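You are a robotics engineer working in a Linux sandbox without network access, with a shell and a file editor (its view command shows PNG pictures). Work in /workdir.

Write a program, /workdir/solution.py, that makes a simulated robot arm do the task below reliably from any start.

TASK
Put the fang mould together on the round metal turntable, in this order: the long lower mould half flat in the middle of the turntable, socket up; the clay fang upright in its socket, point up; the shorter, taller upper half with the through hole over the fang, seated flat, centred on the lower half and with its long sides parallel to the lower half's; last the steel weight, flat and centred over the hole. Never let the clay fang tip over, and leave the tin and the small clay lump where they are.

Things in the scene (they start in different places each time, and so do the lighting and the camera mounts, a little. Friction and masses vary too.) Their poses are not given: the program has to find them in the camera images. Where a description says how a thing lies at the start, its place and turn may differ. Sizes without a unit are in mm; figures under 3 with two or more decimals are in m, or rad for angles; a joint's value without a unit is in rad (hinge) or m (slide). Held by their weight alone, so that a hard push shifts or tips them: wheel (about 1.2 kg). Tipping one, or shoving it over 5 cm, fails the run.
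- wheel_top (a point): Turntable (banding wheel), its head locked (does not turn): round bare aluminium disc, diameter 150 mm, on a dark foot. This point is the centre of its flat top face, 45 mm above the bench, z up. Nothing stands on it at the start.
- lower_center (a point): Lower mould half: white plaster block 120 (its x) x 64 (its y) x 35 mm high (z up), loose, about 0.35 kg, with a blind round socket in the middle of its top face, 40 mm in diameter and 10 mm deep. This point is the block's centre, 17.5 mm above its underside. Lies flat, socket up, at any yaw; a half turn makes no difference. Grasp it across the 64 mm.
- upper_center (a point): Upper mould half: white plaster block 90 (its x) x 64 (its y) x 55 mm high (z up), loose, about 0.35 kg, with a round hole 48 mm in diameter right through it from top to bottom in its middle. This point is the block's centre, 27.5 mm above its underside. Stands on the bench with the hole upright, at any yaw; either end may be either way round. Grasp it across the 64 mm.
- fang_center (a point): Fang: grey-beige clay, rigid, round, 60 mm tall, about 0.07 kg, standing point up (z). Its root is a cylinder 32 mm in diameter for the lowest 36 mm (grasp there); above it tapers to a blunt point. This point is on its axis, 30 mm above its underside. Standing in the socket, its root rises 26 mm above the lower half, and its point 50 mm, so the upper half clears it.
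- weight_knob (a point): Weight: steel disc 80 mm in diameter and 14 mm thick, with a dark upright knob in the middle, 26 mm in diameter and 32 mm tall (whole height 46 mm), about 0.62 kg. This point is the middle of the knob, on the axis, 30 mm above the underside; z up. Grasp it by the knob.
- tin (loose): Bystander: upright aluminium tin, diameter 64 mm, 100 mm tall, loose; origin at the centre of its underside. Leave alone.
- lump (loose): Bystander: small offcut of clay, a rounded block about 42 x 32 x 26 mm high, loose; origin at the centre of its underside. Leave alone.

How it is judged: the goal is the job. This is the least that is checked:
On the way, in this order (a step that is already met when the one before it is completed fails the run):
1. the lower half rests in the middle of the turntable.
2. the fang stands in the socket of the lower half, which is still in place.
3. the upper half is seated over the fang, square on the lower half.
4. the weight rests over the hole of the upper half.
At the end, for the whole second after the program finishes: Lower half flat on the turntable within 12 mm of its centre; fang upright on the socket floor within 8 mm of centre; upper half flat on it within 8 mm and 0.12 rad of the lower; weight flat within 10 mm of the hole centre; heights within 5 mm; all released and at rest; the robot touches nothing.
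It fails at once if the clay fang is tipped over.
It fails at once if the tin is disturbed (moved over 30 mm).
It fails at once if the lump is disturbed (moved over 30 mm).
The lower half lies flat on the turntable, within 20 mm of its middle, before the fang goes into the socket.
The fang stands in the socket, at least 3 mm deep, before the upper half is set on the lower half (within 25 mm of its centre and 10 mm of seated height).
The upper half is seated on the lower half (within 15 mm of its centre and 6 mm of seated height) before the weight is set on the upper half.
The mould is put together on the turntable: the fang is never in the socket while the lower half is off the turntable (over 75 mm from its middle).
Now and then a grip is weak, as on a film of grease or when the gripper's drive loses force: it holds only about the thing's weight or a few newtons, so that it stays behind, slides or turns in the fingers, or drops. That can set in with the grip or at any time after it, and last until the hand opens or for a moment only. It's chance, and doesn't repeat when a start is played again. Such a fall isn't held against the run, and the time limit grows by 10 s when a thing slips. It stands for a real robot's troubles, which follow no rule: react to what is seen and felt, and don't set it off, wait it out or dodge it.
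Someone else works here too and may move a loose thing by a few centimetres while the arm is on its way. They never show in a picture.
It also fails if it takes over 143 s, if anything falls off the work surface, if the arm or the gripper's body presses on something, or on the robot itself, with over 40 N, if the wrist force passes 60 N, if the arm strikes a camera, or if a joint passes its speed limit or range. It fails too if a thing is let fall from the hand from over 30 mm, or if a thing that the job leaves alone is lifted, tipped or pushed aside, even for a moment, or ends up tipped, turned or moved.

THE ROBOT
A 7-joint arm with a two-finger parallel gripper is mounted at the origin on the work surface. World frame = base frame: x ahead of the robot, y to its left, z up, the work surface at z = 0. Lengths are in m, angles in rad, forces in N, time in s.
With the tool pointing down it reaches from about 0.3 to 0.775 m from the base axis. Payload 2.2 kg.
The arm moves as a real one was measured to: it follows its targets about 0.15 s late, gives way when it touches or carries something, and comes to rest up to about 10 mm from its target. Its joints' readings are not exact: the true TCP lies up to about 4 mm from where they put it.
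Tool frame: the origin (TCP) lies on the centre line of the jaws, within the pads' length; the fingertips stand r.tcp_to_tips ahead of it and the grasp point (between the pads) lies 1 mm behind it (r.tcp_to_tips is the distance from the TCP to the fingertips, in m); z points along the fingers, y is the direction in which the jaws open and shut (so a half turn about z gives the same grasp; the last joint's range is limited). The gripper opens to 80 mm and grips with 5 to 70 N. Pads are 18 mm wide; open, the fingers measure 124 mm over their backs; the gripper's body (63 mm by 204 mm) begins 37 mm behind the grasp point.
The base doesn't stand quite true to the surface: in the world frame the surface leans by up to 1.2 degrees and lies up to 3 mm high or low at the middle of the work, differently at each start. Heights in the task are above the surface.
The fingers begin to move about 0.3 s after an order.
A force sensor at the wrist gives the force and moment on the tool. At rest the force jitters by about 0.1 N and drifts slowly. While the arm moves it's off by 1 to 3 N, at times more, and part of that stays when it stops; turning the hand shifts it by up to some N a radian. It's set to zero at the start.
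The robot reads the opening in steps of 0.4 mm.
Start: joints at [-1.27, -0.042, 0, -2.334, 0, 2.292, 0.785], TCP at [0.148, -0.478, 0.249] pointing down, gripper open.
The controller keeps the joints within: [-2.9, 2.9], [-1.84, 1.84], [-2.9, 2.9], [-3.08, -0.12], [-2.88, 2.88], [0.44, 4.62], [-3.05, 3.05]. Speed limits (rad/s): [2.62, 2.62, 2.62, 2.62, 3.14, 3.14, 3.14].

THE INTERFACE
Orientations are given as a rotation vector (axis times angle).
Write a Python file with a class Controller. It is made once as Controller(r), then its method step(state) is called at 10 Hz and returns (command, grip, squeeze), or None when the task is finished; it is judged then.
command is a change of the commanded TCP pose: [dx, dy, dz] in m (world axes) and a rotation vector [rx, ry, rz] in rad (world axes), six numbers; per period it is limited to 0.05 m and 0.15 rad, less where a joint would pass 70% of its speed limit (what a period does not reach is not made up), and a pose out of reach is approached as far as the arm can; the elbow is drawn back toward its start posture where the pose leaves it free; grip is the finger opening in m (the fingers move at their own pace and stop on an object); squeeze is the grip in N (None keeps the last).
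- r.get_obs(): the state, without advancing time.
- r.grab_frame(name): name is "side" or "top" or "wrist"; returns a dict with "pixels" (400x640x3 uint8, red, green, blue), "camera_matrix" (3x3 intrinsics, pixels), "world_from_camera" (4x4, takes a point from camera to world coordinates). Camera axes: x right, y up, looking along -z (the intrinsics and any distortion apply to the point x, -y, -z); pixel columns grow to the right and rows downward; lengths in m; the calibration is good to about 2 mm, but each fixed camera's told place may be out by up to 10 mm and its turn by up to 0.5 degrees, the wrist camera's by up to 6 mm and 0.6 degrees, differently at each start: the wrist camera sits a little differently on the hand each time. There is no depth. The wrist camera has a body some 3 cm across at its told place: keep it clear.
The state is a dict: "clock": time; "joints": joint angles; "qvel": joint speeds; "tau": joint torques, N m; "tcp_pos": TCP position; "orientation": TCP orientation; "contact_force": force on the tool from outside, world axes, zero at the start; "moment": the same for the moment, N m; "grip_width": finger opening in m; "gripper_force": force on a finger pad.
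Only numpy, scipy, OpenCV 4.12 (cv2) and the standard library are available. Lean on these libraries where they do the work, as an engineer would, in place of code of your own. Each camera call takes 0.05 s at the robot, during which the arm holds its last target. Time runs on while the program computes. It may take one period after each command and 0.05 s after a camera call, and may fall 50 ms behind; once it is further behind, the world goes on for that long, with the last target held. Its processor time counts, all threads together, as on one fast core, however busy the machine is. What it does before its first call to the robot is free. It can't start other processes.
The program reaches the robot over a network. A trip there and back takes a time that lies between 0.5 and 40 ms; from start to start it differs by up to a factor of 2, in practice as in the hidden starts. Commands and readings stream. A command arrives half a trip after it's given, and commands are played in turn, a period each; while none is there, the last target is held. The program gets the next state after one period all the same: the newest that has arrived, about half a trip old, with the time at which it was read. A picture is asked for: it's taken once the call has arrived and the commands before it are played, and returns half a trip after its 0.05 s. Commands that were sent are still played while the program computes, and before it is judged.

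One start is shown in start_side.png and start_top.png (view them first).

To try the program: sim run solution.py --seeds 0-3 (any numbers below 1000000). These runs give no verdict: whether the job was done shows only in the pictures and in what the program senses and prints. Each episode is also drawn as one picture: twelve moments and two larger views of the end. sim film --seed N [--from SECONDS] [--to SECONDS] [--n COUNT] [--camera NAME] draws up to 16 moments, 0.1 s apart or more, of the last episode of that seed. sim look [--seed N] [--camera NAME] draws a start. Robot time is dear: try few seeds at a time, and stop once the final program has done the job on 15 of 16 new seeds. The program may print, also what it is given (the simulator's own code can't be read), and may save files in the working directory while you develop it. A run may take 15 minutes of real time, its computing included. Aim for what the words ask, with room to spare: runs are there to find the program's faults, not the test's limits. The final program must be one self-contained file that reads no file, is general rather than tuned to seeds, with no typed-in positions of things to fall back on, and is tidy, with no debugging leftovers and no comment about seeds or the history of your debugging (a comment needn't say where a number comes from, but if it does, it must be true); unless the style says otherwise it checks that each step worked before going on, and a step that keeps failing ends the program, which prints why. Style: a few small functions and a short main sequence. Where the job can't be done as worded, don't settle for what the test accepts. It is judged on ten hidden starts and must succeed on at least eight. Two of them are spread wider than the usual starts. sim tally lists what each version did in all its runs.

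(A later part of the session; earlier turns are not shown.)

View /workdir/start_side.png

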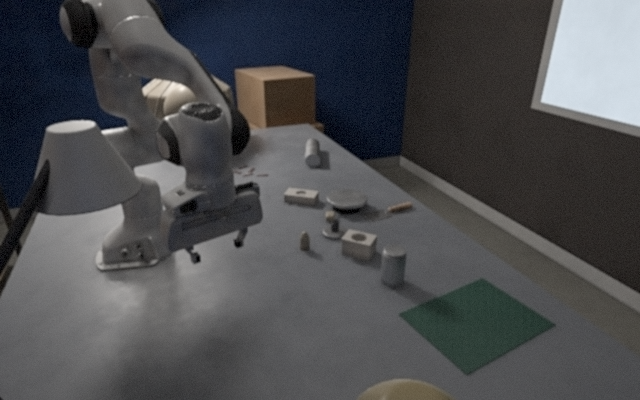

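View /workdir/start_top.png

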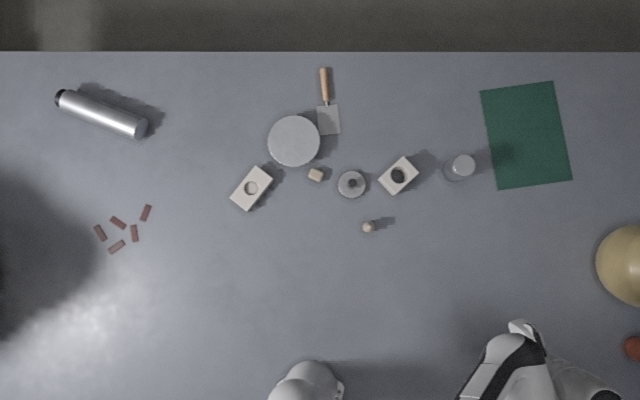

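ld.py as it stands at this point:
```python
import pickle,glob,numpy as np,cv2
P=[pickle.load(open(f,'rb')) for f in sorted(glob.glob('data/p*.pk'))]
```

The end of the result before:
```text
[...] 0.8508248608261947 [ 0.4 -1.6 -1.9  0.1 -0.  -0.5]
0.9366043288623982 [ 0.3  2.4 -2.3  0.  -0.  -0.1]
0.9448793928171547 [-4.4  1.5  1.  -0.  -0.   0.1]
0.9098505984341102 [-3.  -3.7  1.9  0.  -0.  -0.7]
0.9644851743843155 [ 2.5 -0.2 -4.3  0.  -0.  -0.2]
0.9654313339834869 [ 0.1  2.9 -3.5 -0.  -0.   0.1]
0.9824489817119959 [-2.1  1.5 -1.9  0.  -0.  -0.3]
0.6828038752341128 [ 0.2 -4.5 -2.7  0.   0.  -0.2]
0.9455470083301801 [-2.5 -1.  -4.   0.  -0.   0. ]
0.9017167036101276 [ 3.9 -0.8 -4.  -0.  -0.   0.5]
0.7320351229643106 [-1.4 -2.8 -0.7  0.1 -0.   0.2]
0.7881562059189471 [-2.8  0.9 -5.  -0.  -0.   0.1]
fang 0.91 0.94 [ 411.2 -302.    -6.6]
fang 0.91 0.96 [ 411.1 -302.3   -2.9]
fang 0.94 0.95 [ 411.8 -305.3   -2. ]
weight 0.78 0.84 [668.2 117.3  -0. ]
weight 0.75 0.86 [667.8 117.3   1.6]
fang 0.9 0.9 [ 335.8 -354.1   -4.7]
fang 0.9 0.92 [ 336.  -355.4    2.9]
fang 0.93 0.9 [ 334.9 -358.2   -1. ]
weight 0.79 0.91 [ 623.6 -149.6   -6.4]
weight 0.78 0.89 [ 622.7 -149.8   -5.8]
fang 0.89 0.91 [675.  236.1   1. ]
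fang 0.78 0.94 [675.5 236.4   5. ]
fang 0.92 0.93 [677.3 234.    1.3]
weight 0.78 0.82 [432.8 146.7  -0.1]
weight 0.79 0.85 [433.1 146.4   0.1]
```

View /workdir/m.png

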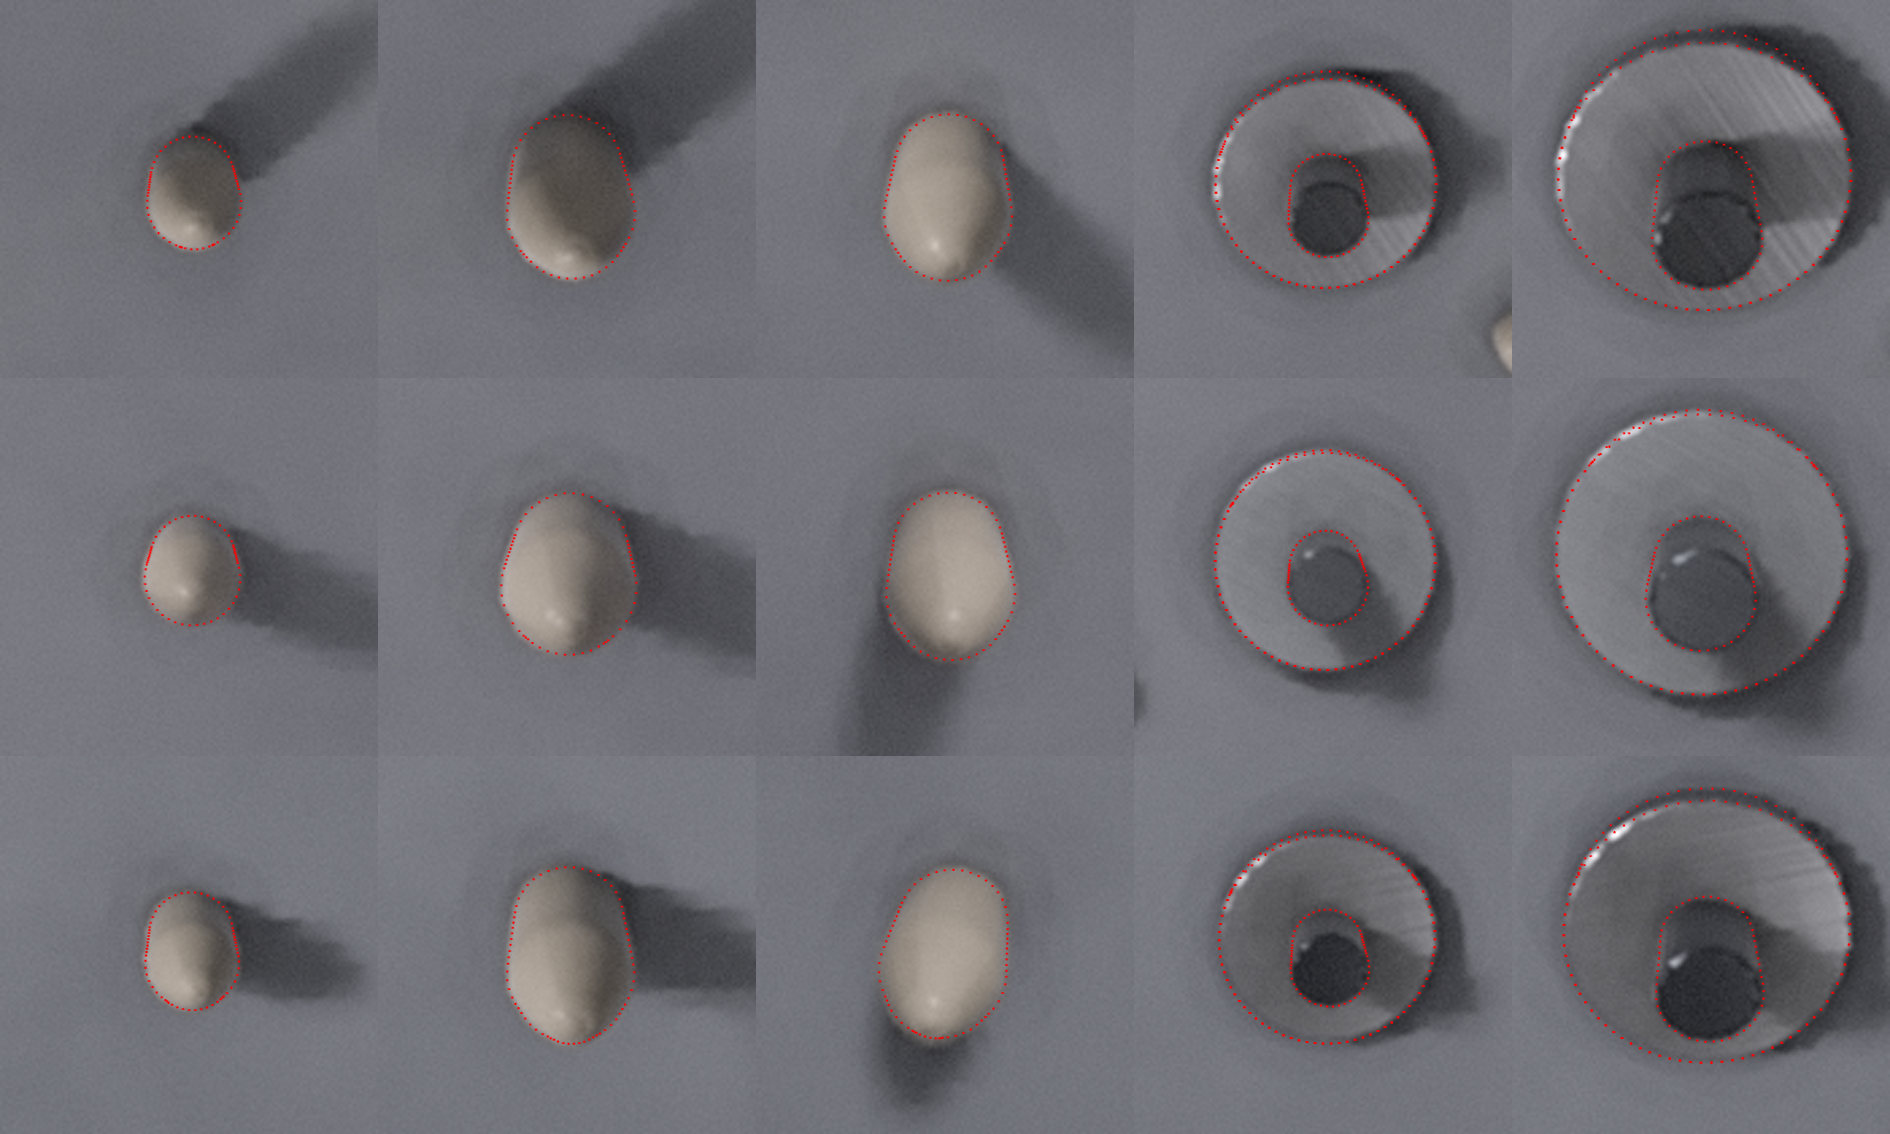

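```bash
cd /workdir; cat > solution.py <<'E'
"""Put the fang mould together on the turntable: lower half, fang, upper half, weight.

The top camera finds the things and the wrist camera measures them from close by, both by fitting
known outlines to edges. A thing's frame is at the middle of its underside, z up. The hand's frame
is at the TCP, x toward the wrist camera, z up. Generators yield one robot command per period.
"""
from collections import deque, namedtuple

import cv2
import numpy as np
from scipy.ndimage import maximum_filter1d
from scipy.optimize import least_squares
from scipy.spatial.transform import Rotation

cv2.setNumThreads(1)

# A part sits `seat` above the underside of its `base`, and is gripped `hold` above its own.
Part = namedtuple("Part", "base seat hold width opening squeeze newtons tolerance")
PARTS = {
    "lower": Part("wheel", 0.045, 0.024, 0.064, 0.080, 60, 3.5, 0.007),
    "fang": Part("lower", 0.025, 0.029, 0.032, 0.070, 35, 0.7, 0.007),
    "upper": Part("lower", 0.035, 0.038, 0.064, 0.080, 60, 3.5, 0.005),
    "weight": Part("upper", 0.055, 0.032, 0.026, 0.060, 60, 6.1, 0.006),
}
BLOCKS, CLAY = ("lower", "upper"), ("fang", "lump")
OPEN = 0.08
HOVER = 0.2
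TRIES = 5
GOOD_FIT = 0.7


class Setback(Exception):
    """A step did not work, and may be tried again."""


# ---------------------------------------------------------------- geometry

def pose(position=(0, 0, 0), yaw=0.0, pitch=0.0):
    matrix = np.eye(4)
    matrix[:3, :3] = Rotation.from_euler("yz", [pitch, yaw]).as_matrix()
    matrix[:3, 3] = position
    return matrix


def nudge(at, step):
    """A pose moved by a shift and a rotation vector in its own frame."""
    change = np.eye(4)
    change[:3, :3], change[:3, 3] = Rotation.from_rotvec(step[3:]).as_matrix(), step[:3]
    return at @ change


def apply(at, points):
    return points @ at[:3, :3].T + at[:3, 3]


def between(first, second):
    """The second pose in the frame of the first."""
    return np.linalg.inv(first) @ second


def yaw_of(at):
    return np.arctan2(at[1, 0], at[0, 0])


def pitch_of(at):
    return -np.arcsin(at[2, 0])


def wrap(angle, period=2 * np.pi):
    return (angle + period / 2) % period - period / 2


def ring(radius, z):
    angle = np.linspace(0, 2 * np.pi, 36, endpoint=False)
    return np.c_[radius * np.cos(angle), radius * np.sin(angle), np.full(36, z)] / 1000


def rect(length, width, z):
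    return np.array([[1, 1, 1], [-1, 1, 1], [-1, -1, 1], [1, -1, 1]]) * [length / 2, width / 2, z] / 1000


def solid(*loops):
    return np.vstack(loops)


def chop(loop):
    """A closed polygon as pieces of at most 4 mm, each a pair of points."""
    cuts = [np.linspace(a, b, int(np.linalg.norm(b - a) / 0.004) + 2)[:-1]
            for a, b in zip(loop, np.roll(loop, -1, axis=0))]
    return np.stack([np.vstack(cuts), np.roll(np.vstack(cuts), -1, axis=0)], axis=1)


# The outline of one dark finger pad of the open hand, traced from wrist pictures.
PAD = np.array([[6, 50.8, -7.1], [6, 40.4, -7.1], [2.2, 40.2, -7.3], [0.8, 40.2, -5.1], [-1.5, 39.3, -5.6],
                [-6.5, 39.5, -4.8], [-8, 39.5, -0.3], [-8, 40.7, 1.4], [-8, 39.7, 4.6], [-9.1, 40, 9.9],
                [-9.2, 48, 9.9], [8.4, 48.2, 9.9]]) / 1000
FANG_PROFILE = ((16, 0), (16, 36), (13, 45), (8, 54), (3, 60))

# Each shape is its convex solids, whose silhouettes show, and its rims, which show from above.
SHAPES = {
    "wheel": ([ring(75, 45)], []),
    "lower": ([solid(rect(120, 64, 0), rect(120, 64, 35))], [rect(120, 64, 35), ring(20, 35)]),
    "upper": ([solid(rect(90, 64, 0), rect(90, 64, 55))], [rect(90, 64, 55), ring(24, 55)]),
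    "weight": ([solid(ring(40, 0), ring(40, 14)), solid(ring(13, 14), ring(13, 46))], [ring(40, 14)]),
    "tin": ([solid(ring(32, 0), ring(32, 100))], [ring(32, 100)]),
    "lump": ([solid(rect(38, 32, 5), rect(42, 28, 5), rect(38, 32, 21), rect(42, 28, 21), rect(34, 24, 26))], []),
    "fang": ([solid(*(ring(*level) for level in FANG_PROFILE))], []),
    "pads": ([], [PAD, PAD * [1, -1, 1]]),
}
THINGS = [name for name in SHAPES if name != "pads"]


def top_of(name):
    return max(piece[:, 2].max() for piece in SHAPES[name][0])


def hand_boxes(opening):
    """Pads, fingers, body and camera, as (low corner, high corner) in the hand's frame."""
    gap = opening * 500
    side = [[[-10, gap - 1, -8], [10, gap + 16, 11]], [[-11, gap + 6, 10], [11, gap + 27, 40]]]
    other = [[[low[0], -high[1], low[2]], [high[0], -low[1], high[2]]] for low, high in side]
    return np.array(side + other + [[[-32, -102, 38], [32, 102, 130]], [[32, -22, 63], [90, 26, 130]]]) / 1000


# ---------------------------------------------------------------- vision

class View:
    """One picture, as brightness and as warmth of colour relative to the bench."""

    def __init__(self, frame, correction=np.eye(4)):
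        rgb = cv2.GaussianBlur(frame["pixels"].astype(np.float32), (0, 0), 0.7)
        grey, warmth = cv2.cvtColor(rgb, cv2.COLOR_RGB2GRAY), rgb[..., 0] - rgb[..., 2]
        warmth -= np.median(warmth[::8, ::8] / (grey[::8, ::8] + 1)) * grey
        self.image = np.dstack([grey, 3 * warmth]) / np.median(grey[::8, ::8])
        self.intrinsics, self.camera = frame["camera_matrix"], frame["world_from_camera"] @ correction
        self.clear = np.ones(grey.shape, np.uint8)

    def project(self, points):
        rays = ((points - self.camera[:3, 3]) @ self.camera[:3, :3] * [1, -1, -1]) @ self.intrinsics.T
        return rays[..., :2] / np.maximum(rays[..., 2:], 1e-3)

    def colours(self, name, pixels):
        """The picture at some pixels. Clay is told by its warmth, which its shadow lacks."""
        values = cv2.remap(self.image, pixels.astype(np.float32), None, cv2.INTER_LINEAR)
        return values * np.float32([0.1, 1]) if name in CLAY else values

    def shows(self, pixels):
        return cv2.remap(self.clear, pixels.astype(np.float32), None, cv2.INTER_NEAREST)

    def hide(self, at, solids):
        for points in solids:
            cv2.fillConvexPoly(self.clear, cv2.convexHull(self.project(apply(at, points)).astype(np.int32)), 0)

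    def outline(self, name, at):
        """The pieces of edge that a thing would show at a pose, in its own frame."""
        solids, rims = SHAPES[name]
        hulls = [cv2.convexHull(self.project(apply(at, s)).astype(np.float32), returnPoints=False) for s in solids]
        return np.vstack([chop(loop) for loop in [s[hull[:, 0]] for s, hull in zip(solids, hulls)] + rims])


def search(view, name, guess, reach, turns=(0,)):
    """Slide and turn a thing's outline over a level plan of the picture: the best score and pose."""
    eye = view.camera[:3, 3]
    edges = [apply(at, view.outline(name, at)) for at in (pose(guess[:3, 3], yaw_of(guess) + t) for t in turns)]
    height = edges[0][..., 2].mean()
    cell = max(0.0012, 0.8 * (eye[2] - height) / view.intrinsics[0, 0])
    stencils = [(eye + (e - eye) * (height - eye[2]) / (e[..., 2:] - eye[2]) - guess[:3, 3])[..., :2] / cell
                for e in edges]
    half, slide = int(max(np.abs(s).max() for s in stencils)) + 2, int(reach / cell)
    x, y = np.meshgrid(*[np.arange(-half - slide, half + slide + 1) * cell] * 2)
    pixels = view.project(np.dstack([x + guess[0, 3], y + guess[1, 3], np.full_like(x, height)]))
    plan = cv2.GaussianBlur(view.colours(name, pixels), (0, 0), 0.7)
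    # Directions are squared complex numbers, so that dark-to-light and light-to-dark count alike.
    gradient = (cv2.Sobel(plan, -1, 1, 0) + 1j * cv2.Sobel(plan, -1, 0, 1)) / 8
    field = (gradient ** 2).sum(axis=2) / ((np.abs(gradient) ** 2).sum(axis=2) + 0.02 ** 2)
    field *= cv2.erode(view.shows(pixels), np.ones((3, 3)))
    matches = []
    for turn, ends in zip(turns, stencils):
        along = (ends[:, 1] - ends[:, 0]) @ [1, 1j]
        column, row = np.round(ends.mean(axis=1) + half).astype(int).T
        template = np.zeros((2 * half + 1, 2 * half + 1), np.complex64)
        np.add.at(template, (row, column), -along ** 2 / (np.abs(along) + 1e-9) / np.abs(along).sum())
        scores = cv2.matchTemplate(*(np.dstack([f.real, f.imag]) for f in (field, template)), cv2.TM_CCORR)
        _, score, _, spot = cv2.minMaxLoc(scores)
        matches.append((score, pose(guess[:3, 3] + [*(np.array(spot) - slide) * cell, 0], yaw_of(guess) + turn)))
    return best_of(matches)


def best_of(matches):
    return max(matches, key=lambda match: match[0])


def find_edges(view, name, at, span):
    """For each piece of outline, the strongest edge within `span` pixels across it."""
    ends = view.outline(name, at)
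    pixels = view.project(apply(at, ends))
    middle, along = pixels.mean(axis=1), pixels[:, 1] - pixels[:, 0]
    length = np.linalg.norm(along, axis=1) + 1e-9
    normal = along[:, ::-1] * [1, -1] / length[:, None]
    offsets = np.arange(-span - 1, span + 1.1, 0.25)
    rays = middle[:, None] + offsets[:, None] * normal[:, None]
    profile = sum(view.colours(name, rays + k * along[:, None]) for k in (-0.33, 0, 0.33)) / 3
    slope, offsets = np.linalg.norm(profile[:, 8:] - profile[:, :-8], axis=2) / 2, offsets[4:-4]
    peak = np.argmax(slope * np.exp(-0.5 * (offsets / span) ** 2) * (slope >= maximum_filter1d(slope, 5)), axis=1)
    strength = slope[np.arange(len(peak)), peak] * (np.abs(offsets[peak]) < span)
    seen = view.shows(rays).all(axis=1)
    return (ends.mean(axis=1), middle + offsets[peak, None] * normal, normal,
            np.clip(strength / 0.03, 0, 1) * seen, length, seen)


def refine(view, name, at, spread):
    """Fit a pose to the edges, each of its six freedoms within about `spread`.

    Returns the share of the visible outline that lies on edges, and the pose.
    """
    def gaps(step):
        return ((view.project(apply(nudge(at, step * spread), points)) - edges) * normal).sum(axis=1)

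    step = np.zeros(6)
    for span in (7, 4, 3, 2):
        points, edges, normal, strength, length, seen = find_edges(view, name, nudge(at, step * spread), span)
        weight = strength * np.sqrt(np.minimum(length / 6, 1))
        step = least_squares(lambda s: np.r_[gaps(s) * weight, s / 2], step, loss="cauchy", f_scale=0.6, max_nfev=6).x
    matched = (np.abs(gaps(step)) < 1.5) & (strength > 0.25)
    return length[matched].sum() / max(length[seen].sum(), 0.3 * length.sum()), nudge(at, step * spread)


def turns_for(name, sweep=np.pi / 2):
    return np.arange(-sweep, sweep + 0.01, 0.3 if name == "lump" else 0.13) if name in BLOCKS + ("lump",) else (0,)


def locate(view, name, guess, reach=0.055, sweep=0.52):
    """The fit and pose of a thing that stands upright near a guess."""
    _, at = search(view, name, guess, reach, turns_for(name, sweep))
    return refine(view, name, at, np.array([0.02, 0.02, 0.008, 0.003, 0.003, 0.2 * (name in BLOCKS + ("lump",))]))


def scan(view, name):
    """The pose of a thing anywhere on the bench in the arm's reach."""
    tiles = [pose([x, y, 0]) for x in (0.3, 0.5, 0.7) for y in np.linspace(-0.5, 0.5, 6)]
    matches = sorted((search(view, name, tile, 0.1, turns_for(name)) for tile in tiles), key=lambda m: -m[0])
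    return best_of(search(view, name, at, 0.02, turns_for(name, 0.13) if name in BLOCKS else (0,))
                   for _, at in matches[:5])[1]


# ---------------------------------------------------------------- arm

class Arm:
    """Motion with feedback against the arm's sag and friction, and the wrist camera's calibration.

    A waypoint is (x, y, z, yaw, pitch) of the hand; its yaw is not wrapped.
    """
    FLIP = np.diag([1.0, -1, -1, 1])

    def __init__(self, robot):
        self.robot, self.state = robot, robot.get_obs()
        self.home = np.r_[self.state["tcp_pos"], yaw_of(self.hand), 0]
        self.trail = deque([self.home] * 3, maxlen=3)
        self.error = np.zeros(6)
        self.opening, self.squeeze, self.load = OPEN, 40, None
        self.mount = between(self.hand, robot.grab_frame("wrist")["world_from_camera"])
        self.correction, self.pad_fit = np.eye(4), 0

    @property
    def hand(self):
        return nudge(np.eye(4), np.r_[self.state["tcp_pos"], self.state["orientation"]]) @ self.FLIP

    @property
    def goal(self):
        return self.trail[-1].copy()

    @staticmethod
    def gap(start, end):
        return np.r_[end[:3, 3] - start[:3, 3], Rotation.from_matrix(end[:3, :3] @ start[:3, :3].T).as_rotvec()]

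    def tick(self, goal, feedback=1.0):
        """One period. The error is taken against the goal of 0.25 s ago, which is due now."""
        last, due = self.trail[-1], (self.trail[0] + self.trail[1]) / 2
        error = np.clip(self.gap(self.hand, pose(due[:3], *due[3:])), -LARGEST_ERROR, LARGEST_ERROR)
        command = self.gap(pose(last[:3], *last[3:]), pose(goal[:3], *goal[3:]))
        command += (0.25 * error + 0.3 * (error - self.error)) * feedback
        self.error = error
        self.trail.append(goal)
        yield command, self.opening, self.squeeze
        if self.load and self.state["grip_width"] < PARTS[self.load].width - 0.008:
            raise Setback("it slipped out of the fingers")

    def settle(self, tolerance):
        for count in range(20):
            before = self.state["tcp_pos"]
            yield from self.tick(self.goal)
            still = np.linalg.norm(self.state["tcp_pos"] - before) < 0.001
            if count >= 2 and still and np.linalg.norm(self.state["tcp_pos"] - self.goal[:3]) < tolerance:
                return

    def move(self, goal, tolerance=None, speed=0.3):
        """Go smoothly to a waypoint, on an arc round the base, and settle if a tolerance is given."""
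        start, end = (np.r_[np.hypot(*w[:2]), np.arctan2(w[1], w[0]), w[2:]] for w in (self.goal, goal))
        way = end - start
        distance = np.linalg.norm(way[:3] * [1, max(start[0], end[0]), 1])
        seconds = max(distance / speed, abs(way[3] - way[1]) / 1.0, abs(way[3]) / 0.85, abs(way[4]) / 0.5) + 0.4
        for phase in np.linspace(0, np.pi, int(seconds * 10) + 1)[1:]:
            radius, azimuth, *rest = start + way * (1 - np.cos(phase)) / 2
            yield from self.tick(np.r_[radius * np.cos(azimuth), radius * np.sin(azimuth), rest],
                                 feedback=float(distance / seconds < 0.08 and abs(way[3]) < 0.2))
        if tolerance:
            yield from self.settle(tolerance)

    def rise(self, height, tolerance=None, speed=0.2):
        yield from self.move(np.r_[self.goal[:2], height, self.goal[3:]], tolerance, speed)

    def descend(self, height, newtons, pace):
        """Go straight down to a height, waiting when off the line. True if a touch came first."""
        rest = self.state["contact_force"][2]
        for _ in range(90):
            push = self.state["contact_force"][2] - rest
            if push > newtons:
                return True
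            if self.state["tcp_pos"][2] < height + 0.001 or self.goal[2] < height - 0.02:
                return False
            near = self.goal[2] < height + 0.02
            step = pace * (0.5 if near else 1) * (0.3 if np.linalg.norm(self.error[:2]) > 0.002 else 1)
            yield from self.tick(self.goal - [0, 0, step / 10, 0, 0], np.array([1, 1, 0, 1, 1, 1]) * (push < 2.5))
        return False

    def grip(self, opening):
        """Order an opening and wait for the fingers to stop."""
        self.opening = opening
        for count in range(30):
            before = self.state["grip_width"]
            yield from self.tick(self.goal, feedback=0)
            if count >= 5 and abs(self.state["grip_width"] - before) < 0.0005:
                return

    def calibrate(self):
        """Find how the wrist camera really sits, from where it sees the pads of the open hand."""
        view = View(self.robot.grab_frame("wrist"))
        view.camera = self.mount
        _, at = search(view, "pads", np.eye(4), 0.012)
        fit, at = refine(view, "pads", at, np.array([0.01, 0.01, 0.01, 0.002, 0.002, 0.01]))
        if fit > self.pad_fit:
            self.pad_fit, self.correction = fit, between(at @ self.mount, self.mount)

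    def picture(self):
        """A wrist picture with the hand masked out, and the hand's pose when it was taken."""
        frame = self.robot.grab_frame("wrist")
        view, hand = View(frame, self.correction), frame["world_from_camera"] @ np.linalg.inv(self.mount)
        boxes = hand_boxes(self.state["grip_width"])[:5]
        boxes[4, 1, 2] = 0.05
        view.hide(hand, [np.array(np.meshgrid(*box.T)).reshape(3, -1).T for box in boxes])
        return view, hand


LARGEST_ERROR = np.array([0.008] * 3 + [0.02] * 3)


# ---------------------------------------------------------------- job

def usable_yaws(position, yaws):
    """Those of some yaws that the last joint can reach at a position, unwrapped for it."""
    azimuth = np.arctan2(position[1], position[0])
    return [azimuth + turn for turn in wrap(np.asarray(yaws) - azimuth - 0.6) + 0.6 if -1.9 < turn < 3.1]


class Controller:
    def __init__(self, robot):
        self.robot, self.arm = robot, Arm(robot)
        self.at, self.in_hand, self.done = {}, None, []
        self.script = self.main()

    def step(self, state):
        self.arm.state = state
        return next(self.script, None)

    def main(self):
        self.survey(THINGS)
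        for name in PARTS:
            for _ in range(TRIES):
                try:
                    yield from self.pick(name)
                    yield from self.place(name)
                    yield from self.check(name)
                    break
                except Setback as why:
                    print(f"{self.arm.state['clock']:.1f} s, {name}: {why}")
                    yield from self.recover(name)
            else:
                print(f"Giving up: the {name} is not in place after {TRIES} tries.")
                return
        print("The mould is put together.")

    def survey(self, names):
        """Find things in the top picture, each outside the things already known."""
        view = View(self.robot.grab_frame("top"))
        for name in sorted(THINGS, key=lambda n: n in names):
            if name in names:
                self.at[name] = scan(view, name)
            view.hide(self.at[name], SHAPES[name][0])

    def look(self, name, neighbours=False):
        """Measure a thing with the wrist camera, and if asked the things round it too."""
        view, hand = self.arm.picture()
        if self.arm.load:
            self.look_in_hand(view, hand)
            view.hide(hand @ self.in_hand, SHAPES[self.arm.load][0])
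        fit, at = locate(view, name, self.at[name])
        if fit < GOOD_FIT:
            raise Setback(f"the {name} is not where it was expected")
        self.at[name] = at
        view.hide(at, SHAPES[name][0])
        for other in THINGS if neighbours else ():
            if other not in self.done + [name] and np.linalg.norm(self.at[other][:2, 3] - at[:2, 3]) < 0.22:
                fit, seen = locate(view, other, self.at[other])
                if fit > GOOD_FIT:
                    self.at[other] = seen

    def look_in_hand(self, view, hand):
        """Measure how the held part lies: it can slide along the pads and turn about their axis."""
        name = self.arm.load
        spread = np.array([0.01, 0.002, 0.01, 0.003, 0.1, 0.005])
        fit, at = refine(view, name, hand @ self.in_hand, spread)
        if fit < GOOD_FIT:
            fit, at = best_of(refine(view, name, hand @ pose(pitch=pitch) @ pose([0, 0, -drop]) @ self.in_hand, spread)
                              for pitch in (-0.4, -0.2, 0, 0.2, 0.4) for drop in (0.002, 0.008, 0.014))
        if fit < GOOD_FIT:
            raise Setback("it cannot be made out in the fingers")
        self.in_hand = between(hand, at)

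    def clearance(self, waypoint, opening, ignore):
        """The least distance from the hand at a waypoint to the tops of the other things."""
        loops = [(name, piece[piece[:, 2] == piece[:, 2].max()] if name not in CLAY else piece)
                 for name in THINGS if name not in ignore for piece in SHAPES[name][0]]
        points = np.vstack([apply(self.at[name], chop(loop)[:, 0] if name in BLOCKS else loop) for name, loop in loops])
        points = apply(np.linalg.inv(pose(waypoint[:3], waypoint[3])), points)[:, None]
        boxes = hand_boxes(opening)
        boxes[:, 1, 2] = 1
        outside = np.maximum(boxes[:, 0] - points, points - boxes[:, 1])
        return (np.linalg.norm(np.maximum(outside, 0), axis=2) + np.minimum(outside.max(axis=2), 0)).min()

    def plan_grasp(self, name):
        """The roomiest grasp, as a pose in the part's frame and the hand's yaw for it."""
        part, at = PARTS[name], self.at[name]
        azimuth = np.arctan2(at[1, 3], at[0, 3])
        yaws = yaw_of(at) + np.array([0, np.pi]) if name in BLOCKS else azimuth + np.linspace(-1.5, 1.5, 13)
        shifts = (0, -0.01, 0.01, -0.02, 0.02) if name in BLOCKS else (0,)

        def merit(grasp):
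            shift, yaw = grasp
            room = self.clearance(np.r_[apply(at, np.array([shift, 0, part.hold])), yaw], part.opening, [name])
            return min(room, 0.015) - 0.2 * abs(shift) - 0.001 * abs(yaw - azimuth)

        return max(((shift, yaw) for shift in shifts for yaw in usable_yaws(at[:3, 3], yaws)), key=merit)

    def grasp_point(self, name, shift, yaw, above=0.0):
        at = self.at[name]
        if name in BLOCKS:
            yaw += wrap(yaw_of(at) - yaw, np.pi)
        return np.r_[apply(at, np.array([shift, 0, PARTS[name].hold + above])), yaw, 0]

    def pick(self, name):
        arm, part = self.arm, PARTS[name]
        travel = max(HOVER, arm.goal[2])
        yield from arm.move(np.r_[self.at[name][:2, 3], travel, self.plan_grasp(name)[1], 0], 0.01)
        arm.calibrate()
        self.look(name, neighbours=True)
        grasp = self.plan_grasp(name)
        arm.opening, arm.squeeze = part.opening, part.squeeze
        goal = self.grasp_point(name, *grasp, above=top_of(name) - part.hold + 0.025)
        if np.linalg.norm((goal - arm.goal)[:2]) > 0.02 or abs(goal[3] - arm.goal[3]) > 0.1:
            yield from arm.move(np.r_[goal[:2], travel, goal[3:]])
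        yield from arm.move(goal, 0.004, speed=0.15)
        self.look(name)
        goal = self.grasp_point(name, *grasp)
        if np.linalg.norm((goal - arm.goal)[:2]) > 0.012:
            raise Setback("it has been moved")
        yield from arm.move(np.r_[goal[:2], arm.goal[2] - 0.008, goal[3:]])
        if (yield from arm.descend(goal[2] + 0.002, 6, 0.045)):
            raise Setback("the hand touched something on the way down")
        yield from arm.move(goal, 0.002)
        yield from arm.grip(0)
        if abs(arm.state["grip_width"] - part.width) > 0.005:
            raise Setback("the fingers did not close on it")
        held = between(arm.hand, self.at[name])
        turn = 0 if name not in BLOCKS else np.pi * round(yaw_of(held) / np.pi)
        arm.load, self.in_hand = name, pose(held[:3, 3] * [1, 0, 1], 0 * turn)
        yield from arm.rise(goal[2] + 0.02, 0.01, speed=0.06)
        self.look_in_hand(*arm.picture())

    def seat_point(self, name, yaw):
        """The waypoint at which the held part would rest in its place."""
        part = PARTS[name]
        base = self.at[part.base]
        if name == "upper":
            yaw += wrap(yaw_of(base) - yaw, np.pi)
        pitch = pitch_of(self.in_hand)
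        pitch = -pitch if abs(pitch) > 0.04 else 0
        return np.r_[base[:3, 3] + [0, 0, part.seat] - apply(pose(yaw=yaw, pitch=pitch), self.in_hand[:3, 3]), yaw, pitch]

    def plan_seat(self, name):
        """The hand's yaw for setting a part down: roomy, and near the arm's own direction."""
        base = self.at[PARTS[name].base]
        azimuth = np.arctan2(base[1, 3], base[0, 3])
        yaws = azimuth + np.linspace(-1.2, 1.2, 9) if name == "lower" else yaw_of(base) + np.array([0, np.pi])
        return max(usable_yaws(base[:3, 3], yaws), key=lambda yaw: min(
            self.clearance(self.seat_point(name, yaw), OPEN, [name, "wheel"] + self.done), 0.02) - 0.002 * abs(yaw - azimuth))

    def place(self, name):
        arm, part = self.arm, PARTS[name]
        yaw = self.plan_seat(name)
        goal = self.seat_point(name, yaw)
        tallest = max(self.at[other][2, 3] + top_of(other) for other in THINGS if other != name)
        travel = tallest + 0.03 + part.hold
        yield from arm.rise(travel)
        yield from arm.move(np.r_[goal[:2] - 0.045 * np.array([np.cos(yaw), np.sin(yaw)]), travel, yaw, 0], 0.01)
        self.look(part.base)
        goal = self.seat_point(name, yaw)
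        entry = {"fang": 0.025, "upper": 0.06}.get(name, 0.02)
        yield from arm.move(goal + [0, 0, entry, 0, 0], 0.002, speed=0.1)
        if name == "fang":
            self.look(part.base)
            goal = self.seat_point(name, yaw)
            yield from arm.move(goal + [0, 0, entry - 0.005, 0, 0], 0.001)
        yield from arm.descend(goal[2] - 0.008, part.newtons + 3, 0.035)
        self.at[name] = arm.hand @ self.in_hand
        high = arm.state["tcp_pos"][2] - goal[2]
        if high > 0.006:
            raise Setback(f"it came to rest {high * 1000:.0f} mm above its seat")
        yield from self.let_go()

    def let_go(self):
        arm = self.arm
        arm.load = None
        yield from arm.grip(OPEN)
        yield from arm.rise(arm.goal[2] + 0.04, speed=0.06)

    def check(self, name):
        arm, part = self.arm, PARTS[name]
        yield from arm.rise(max(HOVER, arm.goal[2] + 0.04), 0.01)
        self.look(name)
        seated = between(self.at[part.base], self.at[name])
        off, high = np.linalg.norm(seated[:2, 3]), seated[2, 3] - part.seat
        askew = abs(wrap(yaw_of(seated), np.pi)) if name == "upper" else 0
        print(f"{name}: {off * 1000:.1f} mm off centre, {high * 1000:+.1f} mm in height, {askew:.3f} rad askew")
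        if off > part.tolerance or abs(high) > 0.006 or askew > 0.07:
            raise Setback("it is not seated well")
        self.done.append(name)

    def recover(self, name):
        arm = self.arm
        if arm.load:
            self.at[name] = pose(np.r_[arm.state["tcp_pos"][:2], 0], arm.goal[3])
        arm.load = None
        yield from arm.grip(OPEN)
        yield from arm.rise(max(HOVER, arm.goal[2]), 0.01)
E
cat > devtail.py <<'E'

import pickle as _pk, time as _t
np.set_printoptions(precision=1,suppress=True,linewidth=200)
_C=Controller; _refine=refine; _REC={'log':[],'fits':[],'frames':[],'ev':[]}; _S={'t':0}
class _R:
    def __init__(s,r): s.r=r
    def get_obs(s): return s.r.get_obs()
    def grab_frame(s,n):
        f=s.r.grab_frame(n);_REC['frames'].append((_S['t'],n,f,_S.get('w')));return f
def refine(view,name,at,spread):
    q,a=_refine(view,name,at,spread)
    _REC['fits'].append((len(_REC['frames'])-1,name,q,a,view.camera.copy(),np.packbits(view.clear),at,spread));return q,a
class Controller(_C):
    def __init__(s,r): super().__init__(_R(r)); s.fn=f'data/r{_t.time_ns()}.pk'
    def step(s,st):
        _S['t']=st['clock'];_S['w']=st['grip_width']
        try: c=super().step(st)
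        except Exception:
            import traceback;print(traceback.format_exc());c=None
        g=s.script;w=[]
        while g is not None and g.gi_frame is not None: w.append(g.gi_frame.f_code.co_name);g=g.gi_yieldfrom
        _REC['log'].append((st,s.arm.goal,'.'.join(w[1:-1]),s.arm.load,s.in_hand))
        if c is None:
            _pk.dump(_REC,open(s.fn,'wb'));print(s.fn)
        elif len(_REC['log'])%10==0: _pk.dump(_REC['log'],open(s.fn+'.log','wb'))
        return c
E
cat > t5.py <<'E'
from ld import *
from solution import *
import time
np.set_printoptions(precision=1,suppress=True,linewidth=200)
def draw(im,v,name,at,s,col=(0,0,255),off=(0,0)):
    for e in (v.project(apply(at,v.outline(name,at)))+.5-off)*s:
        cv2.circle(im,tuple(np.round(e.mean(0)*4).astype(int)),2,col,-1,cv2.LINE_AA,2)
class R:
    def __init__(s,F): s.F=F
    def get_obs(s): return s.F['st']
    def grab_frame(s,n): return s.F[n]
if __name__=='__main__':
  I=[]
  for F in P:
    c=Controller(R(F));t=time.time();c.survey(THINGS);t1=time.time();c.arm.calibrate();t2=time.time()
    v=View(F['top']);im=F['top']['pixels'][40:340,110:530,::-1].copy();o=''
    for n in THINGS: draw(im,v,n,c.at[n],1,{'fang':(0,255,0),'lump':(255,0,0),'tin':(0,255,255)}.get(n,(0,0,255)),(110,40))
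    at=dict(c.at)
    for n in PARTS:
        g=c.plan_grasp(n);o+=f" {n} {g[0]*1e3:.0f} {c.clearance(c.grasp_point(n,*g),PARTS[n].opening,[n])*1e3:.0f}"
        c.at[n]=pose([2,2,0])
    print(f'{t1-t:.1f} {t2-t1:.2f} {time.time()-t2:.2f} pad {c.arm.pad_fit:.2f}',c.arm.correction[:3,3]*1e3,o);I.append(im)
  cv2.imwrite('m.png',np.vstack([np.hstack(I[i:i+4]) for i in range(0,20,4)]))
E
python3 t5.py
```

View /workdir/m.png

```text
2.8 0.02 0.03 pad 0.98 [-3.5  3.7 -0.9]  lower 0 65 fang 0 47 upper 0 253 weight 0 45
2.7 0.02 0.03 pad 1.00 [ 4.4  2.8 -0.5]  lower 20 -9 fang 0 131 upper 0 34 weight 0 33
2.7 0.02 0.03 pad 0.95 [ 0.4 -2.3  3.9]  lower 0 7 fang 0 16 upper 0 95 weight 0 50
2.7 0.02 0.03 pad 0.91 [-0.9  4.1  1.7]  lower 0 44 fang 0 124 upper 0 54 weight 0 146
2.7 0.02 0.03 pad 0.96 [-2.3  0.5 -2.8]  lower 0 74 fang 0 23 upper 0 70 weight 0 23
2.9 0.02 0.03 pad 0.98 [-1.7 -4.4  1.1]  lower 0 205 fang 0 24 upper 0 92 weight 0 74
2.9 0.02 0.03 pad 0.96 [-1.6  1.5 -4.4]  lower 0 7 fang 0 18 upper 0 23 weight 0 53
2.8 0.02 0.03 pad 0.88 [ 1.9  1.9 -1.2]  lower 0 15 fang 0 80 upper 20 4 weight 0 61
2.8 0.02 0.03 pad 0.90 [ 2.1  0.6 -1.3]  lower 0 69 fang 0 59 upper 0 52 weight 0 143
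2.7 0.02 0.03 pad 0.98 [-2.3  0.8 -1.8]  lower 0 -2 fang 0 90 upper 0 83 weight 0 69
2.8 0.02 0.03 pad 0.96 [-1.7  4.2  3. ]  lower 0 25 fang 0 21 upper 0 106 weight 0 198
2.7 0.02 0.03 pad 0.91 [4.5 2.5 3.3]  lower 0 54 fang 0 14 upper 0 32 weight 0 59
2.8 0.02 0.03 pad 0.98 [ 0.4 -0.7 -4.4]  lower 0 17 fang 0 91 upper 0 84 weight 0 28
2.7 0.02 0.03 pad 1.00 [-3.   1.3 -2.7]  lower 0 36 fang 0 32 upper 0 77 weight 0 38
2.7 0.02 0.03 pad 0.98 [-1.1  2.9 -0.6]  lower 20 15 fang 0 46 upper 0 90 weight 0 21
2.7 0.02 0.03 pad 0.65 [ 4.7  1.  -2.1]  lower 0 27 fang 0 47 upper 0 45 weight 0 133
2.7 0.01 0.03 pad 0.96 [ 0.9  4.  -2.4]  lower 0 48 fang 0 100 upper 0 92 weight 0 19
2.7 0.02 0.03 pad 0.90 [ 0.7 -2.  -4.8]  lower 0 18 fang 0 55 upper 0 33 weight 0 131
2.6 0.02 0.03 pad 0.83 [2.4 1.9 0.4]  lower 0 18 fang 0 22 upper 0 24 weight 0 87
2.6 0.02 0.03 pad 0.41 [3.8 8.8 4.6]  lower 0 120 fang 0 82 upper 0 125 weight 0 25
```

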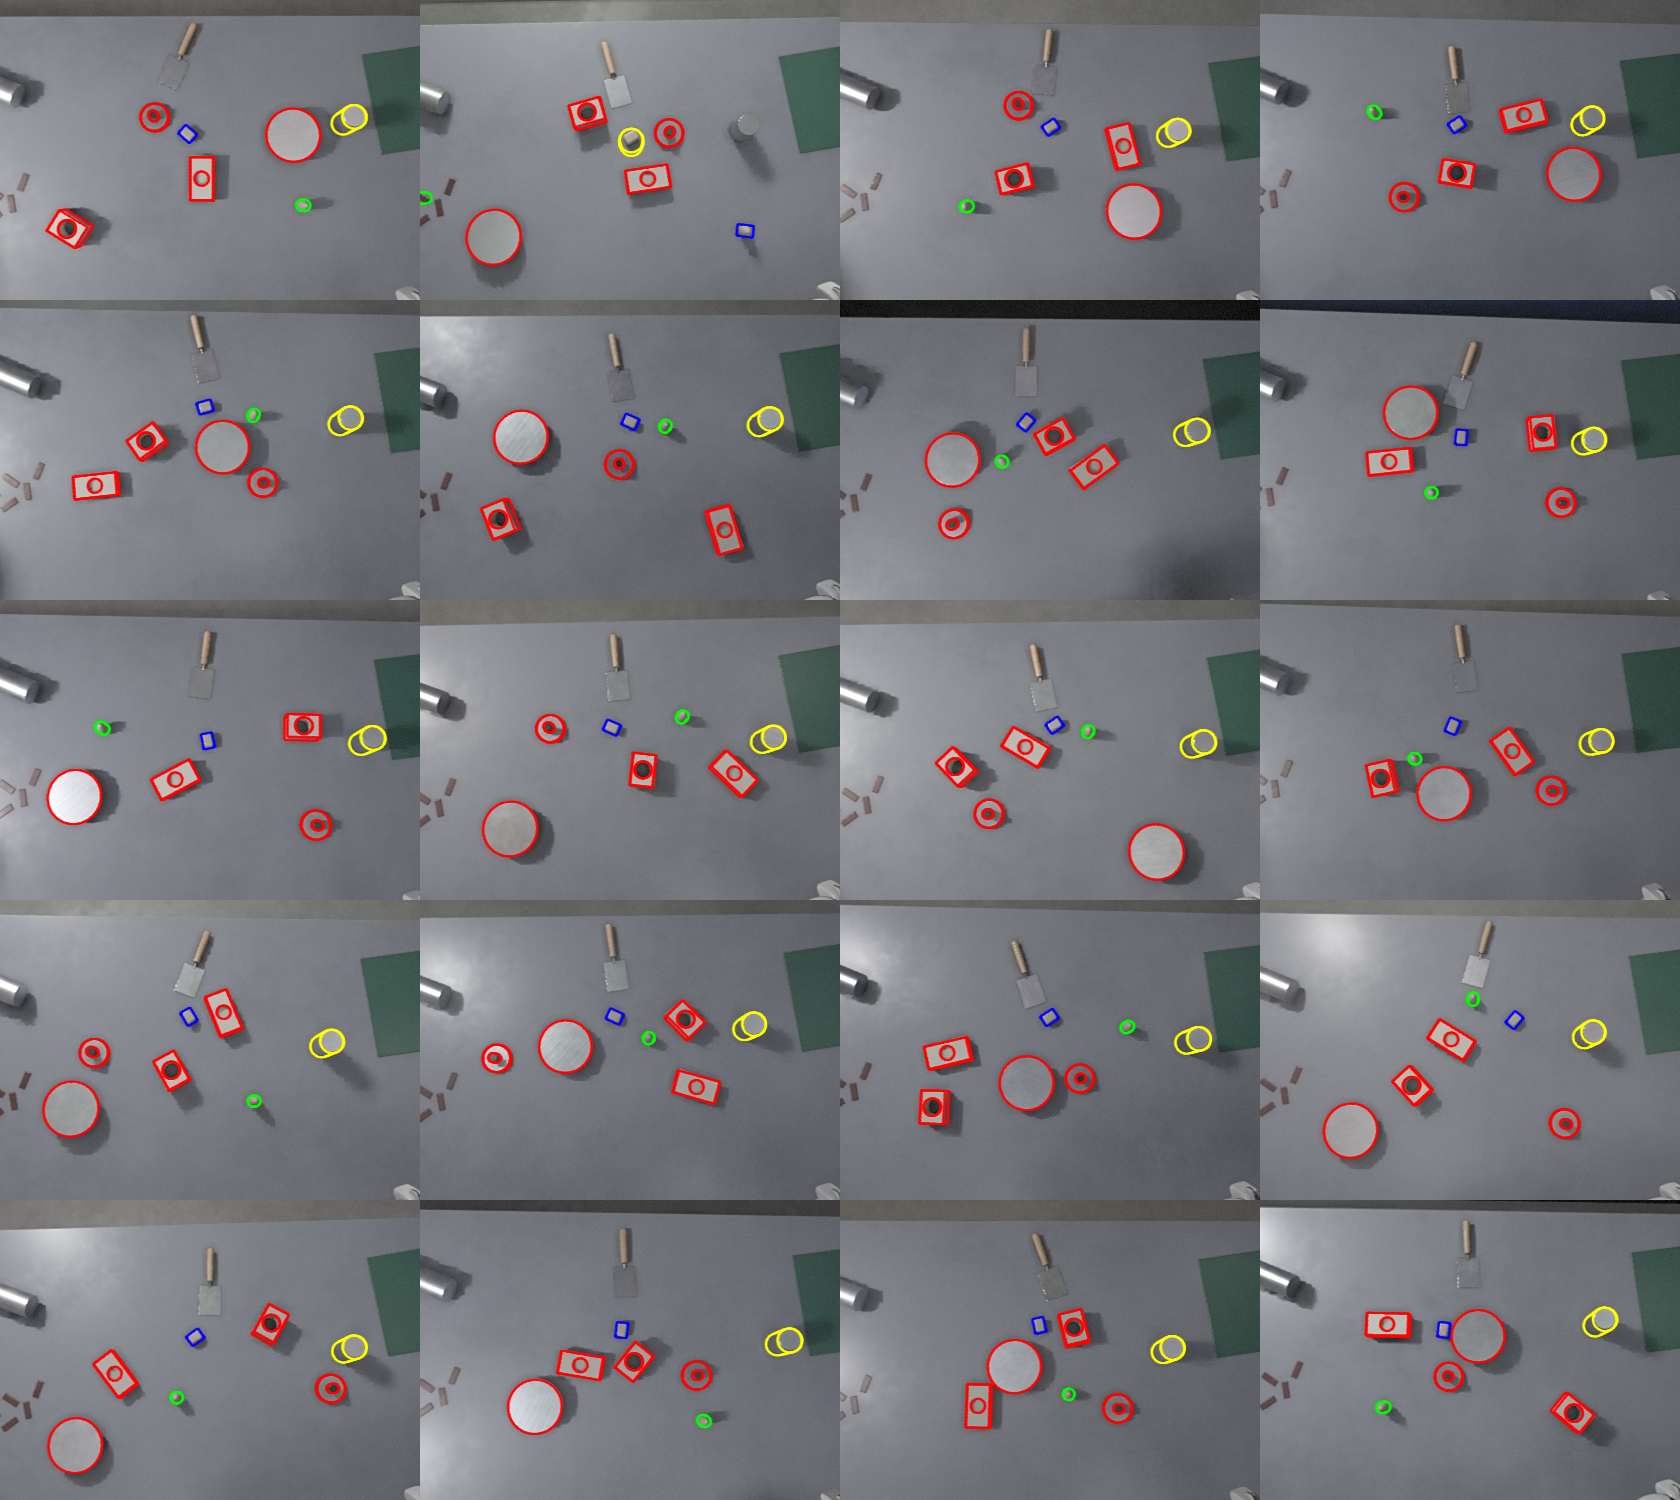

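```bash
cd /workdir; python3 - <<'E'
s=open('solution.py').read()
a=s.index('    "weight": ([solid');b=s.index('    "pads": (')
s=s[:a]+'''    "lump": ([solid(rect(38, 32, 5), rect(42, 28, 5), rect(38, 32, 21), rect(42, 28, 21), rect(34, 24, 26))], []),
    "fang": ([solid(*(ring(*level) for level in FANG_PROFILE))], []),
    "weight": ([solid(ring(40, 0), ring(40, 14)), solid(ring(13, 14), ring(13, 46))], [ring(40, 14)]),
    "tin": ([solid(ring(32, 0), ring(32, 100))], [ring(32, 100)] * 2),
'''+s[b:]
open('solution.py','w').write(s)
E
cat > t6.py <<'E'
from t5 import *
I=[]
for k,F in enumerate(P):
    view=View(F['top']);o='';A={}
    for name in THINGS:
        tiles = [pose([x, y, 0]) for x in (0.3, 0.5, 0.7) for y in np.linspace(-0.5, 0.5, 6)]
        m = sorted((search(view, name, tile, 0.1, turns_for(name)) for tile in tiles), key=lambda m: -m[0])
        c=sorted((search(view, name, at, 0.02, turns_for(name, 0.13) if name in BLOCKS+('lump',) else (0,)) for _, at in m[:5]),key=lambda m:-m[0])
        sec=next((s for s,p in c if np.linalg.norm(p[:3,3]-c[0][1][:3,3])>.03),0)
        o+=f' {name} {c[0][0]:.2f}/{sec:.2f}';A[name]=c[0][1]
        view.hide(c[0][1],SHAPES[name][0])
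    view=View(F['top'])
    o+=' | '+' '.join(f'{search(view,a,A[b],.02,turns_for(a))[0]:.2f}' for a in CLAY for b in CLAY)
    print(o)
    if k in(15,19): I.append(F['wrist']['pixels'][...,::-1])
cv2.imwrite('m.png',np.hstack(I))
E
python3 t6.py
```

View /workdir/m.png

```text
 wheel 0.96/0.40 lower 0.90/0.62 upper 0.87/0.49 lump 0.75/0.62 fang 0.95/0.59 weight 0.72/0.52 tin 0.78/0.44 | 0.95 0.88 0.62 0.81
 wheel 0.93/0.40 lower 0.90/0.63 upper 0.85/0.62 lump 0.78/0.62 fang 0.95/0.54 weight 0.78/0.31 tin 0.53/0.49 | 0.94 0.82 0.62 0.78
 wheel 0.97/0.42 lower 0.90/0.61 upper 0.94/0.44 lump 0.77/0.56 fang 0.89/0.58 weight 0.66/0.52 tin 0.86/0.47 | 0.89 0.78 0.56 0.79
 wheel 0.94/0.30 lower 0.90/0.65 upper 0.92/0.43 lump 0.76/0.59 fang 0.88/0.59 weight 0.82/0.59 tin 0.72/0.57 | 0.88 0.75 0.61 0.80
 wheel 0.94/0.34 lower 0.88/0.56 upper 0.87/0.45 lump 0.77/0.55 fang 0.93/0.58 weight 0.88/0.57 tin 0.80/0.43 | 0.93 0.70 0.59 0.78
 wheel 0.96/0.31 lower 0.88/0.53 upper 0.86/0.45 lump 0.77/0.60 fang 0.92/0.56 weight 0.66/0.52 tin 0.81/0.51 | 0.92 0.76 0.59 0.80
 wheel 0.95/0.45 lower 0.88/0.62 upper 0.92/0.43 lump 0.81/0.59 fang 0.92/0.63 weight 0.91/0.41 tin 0.74/0.43 | 0.92 0.77 0.57 0.78
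 wheel 0.94/0.32 lower 0.91/0.54 upper 0.85/0.40 lump 0.75/0.57 fang 0.93/0.59 weight 0.92/0.42 tin 0.79/0.43 | 0.93 0.92 0.54 0.79
 wheel 0.98/0.30 lower 0.89/0.66 upper 0.88/0.41 lump 0.77/0.60 fang 0.87/0.60 weight 0.87/0.44 tin 0.71/0.50 | 0.87 0.94 0.61 0.78
 wheel 0.92/0.32 lower 0.93/0.62 upper 0.90/0.47 lump 0.74/0.60 fang 0.93/0.59 weight 0.87/0.56 tin 0.85/0.58 | 0.93 0.80 0.61 0.79
 wheel 0.96/0.32 lower 0.90/0.63 upper 0.91/0.53 lump 0.78/0.57 fang 0.93/0.60 weight 0.88/0.56 tin 0.74/0.52 | 0.93 0.78 0.59 0.79
 wheel 0.95/0.45 lower 0.91/0.61 upper 0.90/0.41 lump 0.79/0.60 fang 0.92/0.54 weight 0.85/0.47 tin 0.73/0.45 | 0.92 0.84 0.59 0.79
 wheel 0.94/0.27 lower 0.90/0.63 upper 0.89/0.49 lump 0.71/0.59 fang 0.94/0.56 weight 0.89/0.44 tin 0.81/0.49 | 0.94 0.88 0.57 0.80
 wheel 0.96/0.33 lower 0.88/0.56 upper 0.88/0.51 lump 0.75/0.59 fang 0.92/0.63 weight 0.95/0.46 tin 0.83/0.56 | 0.91 0.79 0.57 0.81
 wheel 0.90/0.45 lower 0.89/0.60 upper 0.86/0.44 lump 0.69/0.61 fang 0.93/0.56 weight 0.81/0.55 tin 0.79/0.59 | 0.93 0.83 0.62 0.82
 wheel 0.95/0.29 lower 0.89/0.42 upper 0.89/0.55 lump 0.77/0.55 fang 0.88/0.53 weight 0.90/0.41 tin 0.77/0.42 | 0.88 0.90 0.54 0.78
 wheel 0.95/0.30 lower 0.89/0.65 upper 0.88/0.44 lump 0.76/0.61 fang 0.91/0.58 weight 0.89/0.47 tin 0.82/0.51 | 0.91 0.78 0.54 0.77
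 wheel 0.97/0.36 lower 0.90/0.61 upper 0.94/0.40 lump 0.80/0.54 fang 0.94/0.51 weight 0.67/0.35 tin 0.63/0.45 | 0.94 0.87 0.57 0.80
 wheel 0.97/0.36 lower 0.90/0.61 upper 0.89/0.42 lump 0.76/0.53 fang 0.94/0.54 weight 0.87/0.50 tin 0.82/0.48 | 0.94 0.95 0.54 0.76
 wheel 0.88/0.35 lower 0.91/0.67 upper 0.88/0.51 lump 0.80/0.59 fang 0.91/0.58 weight 0.77/0.49 tin 0.79/0.55 | 0.91 0.84 0.57 0.78
```

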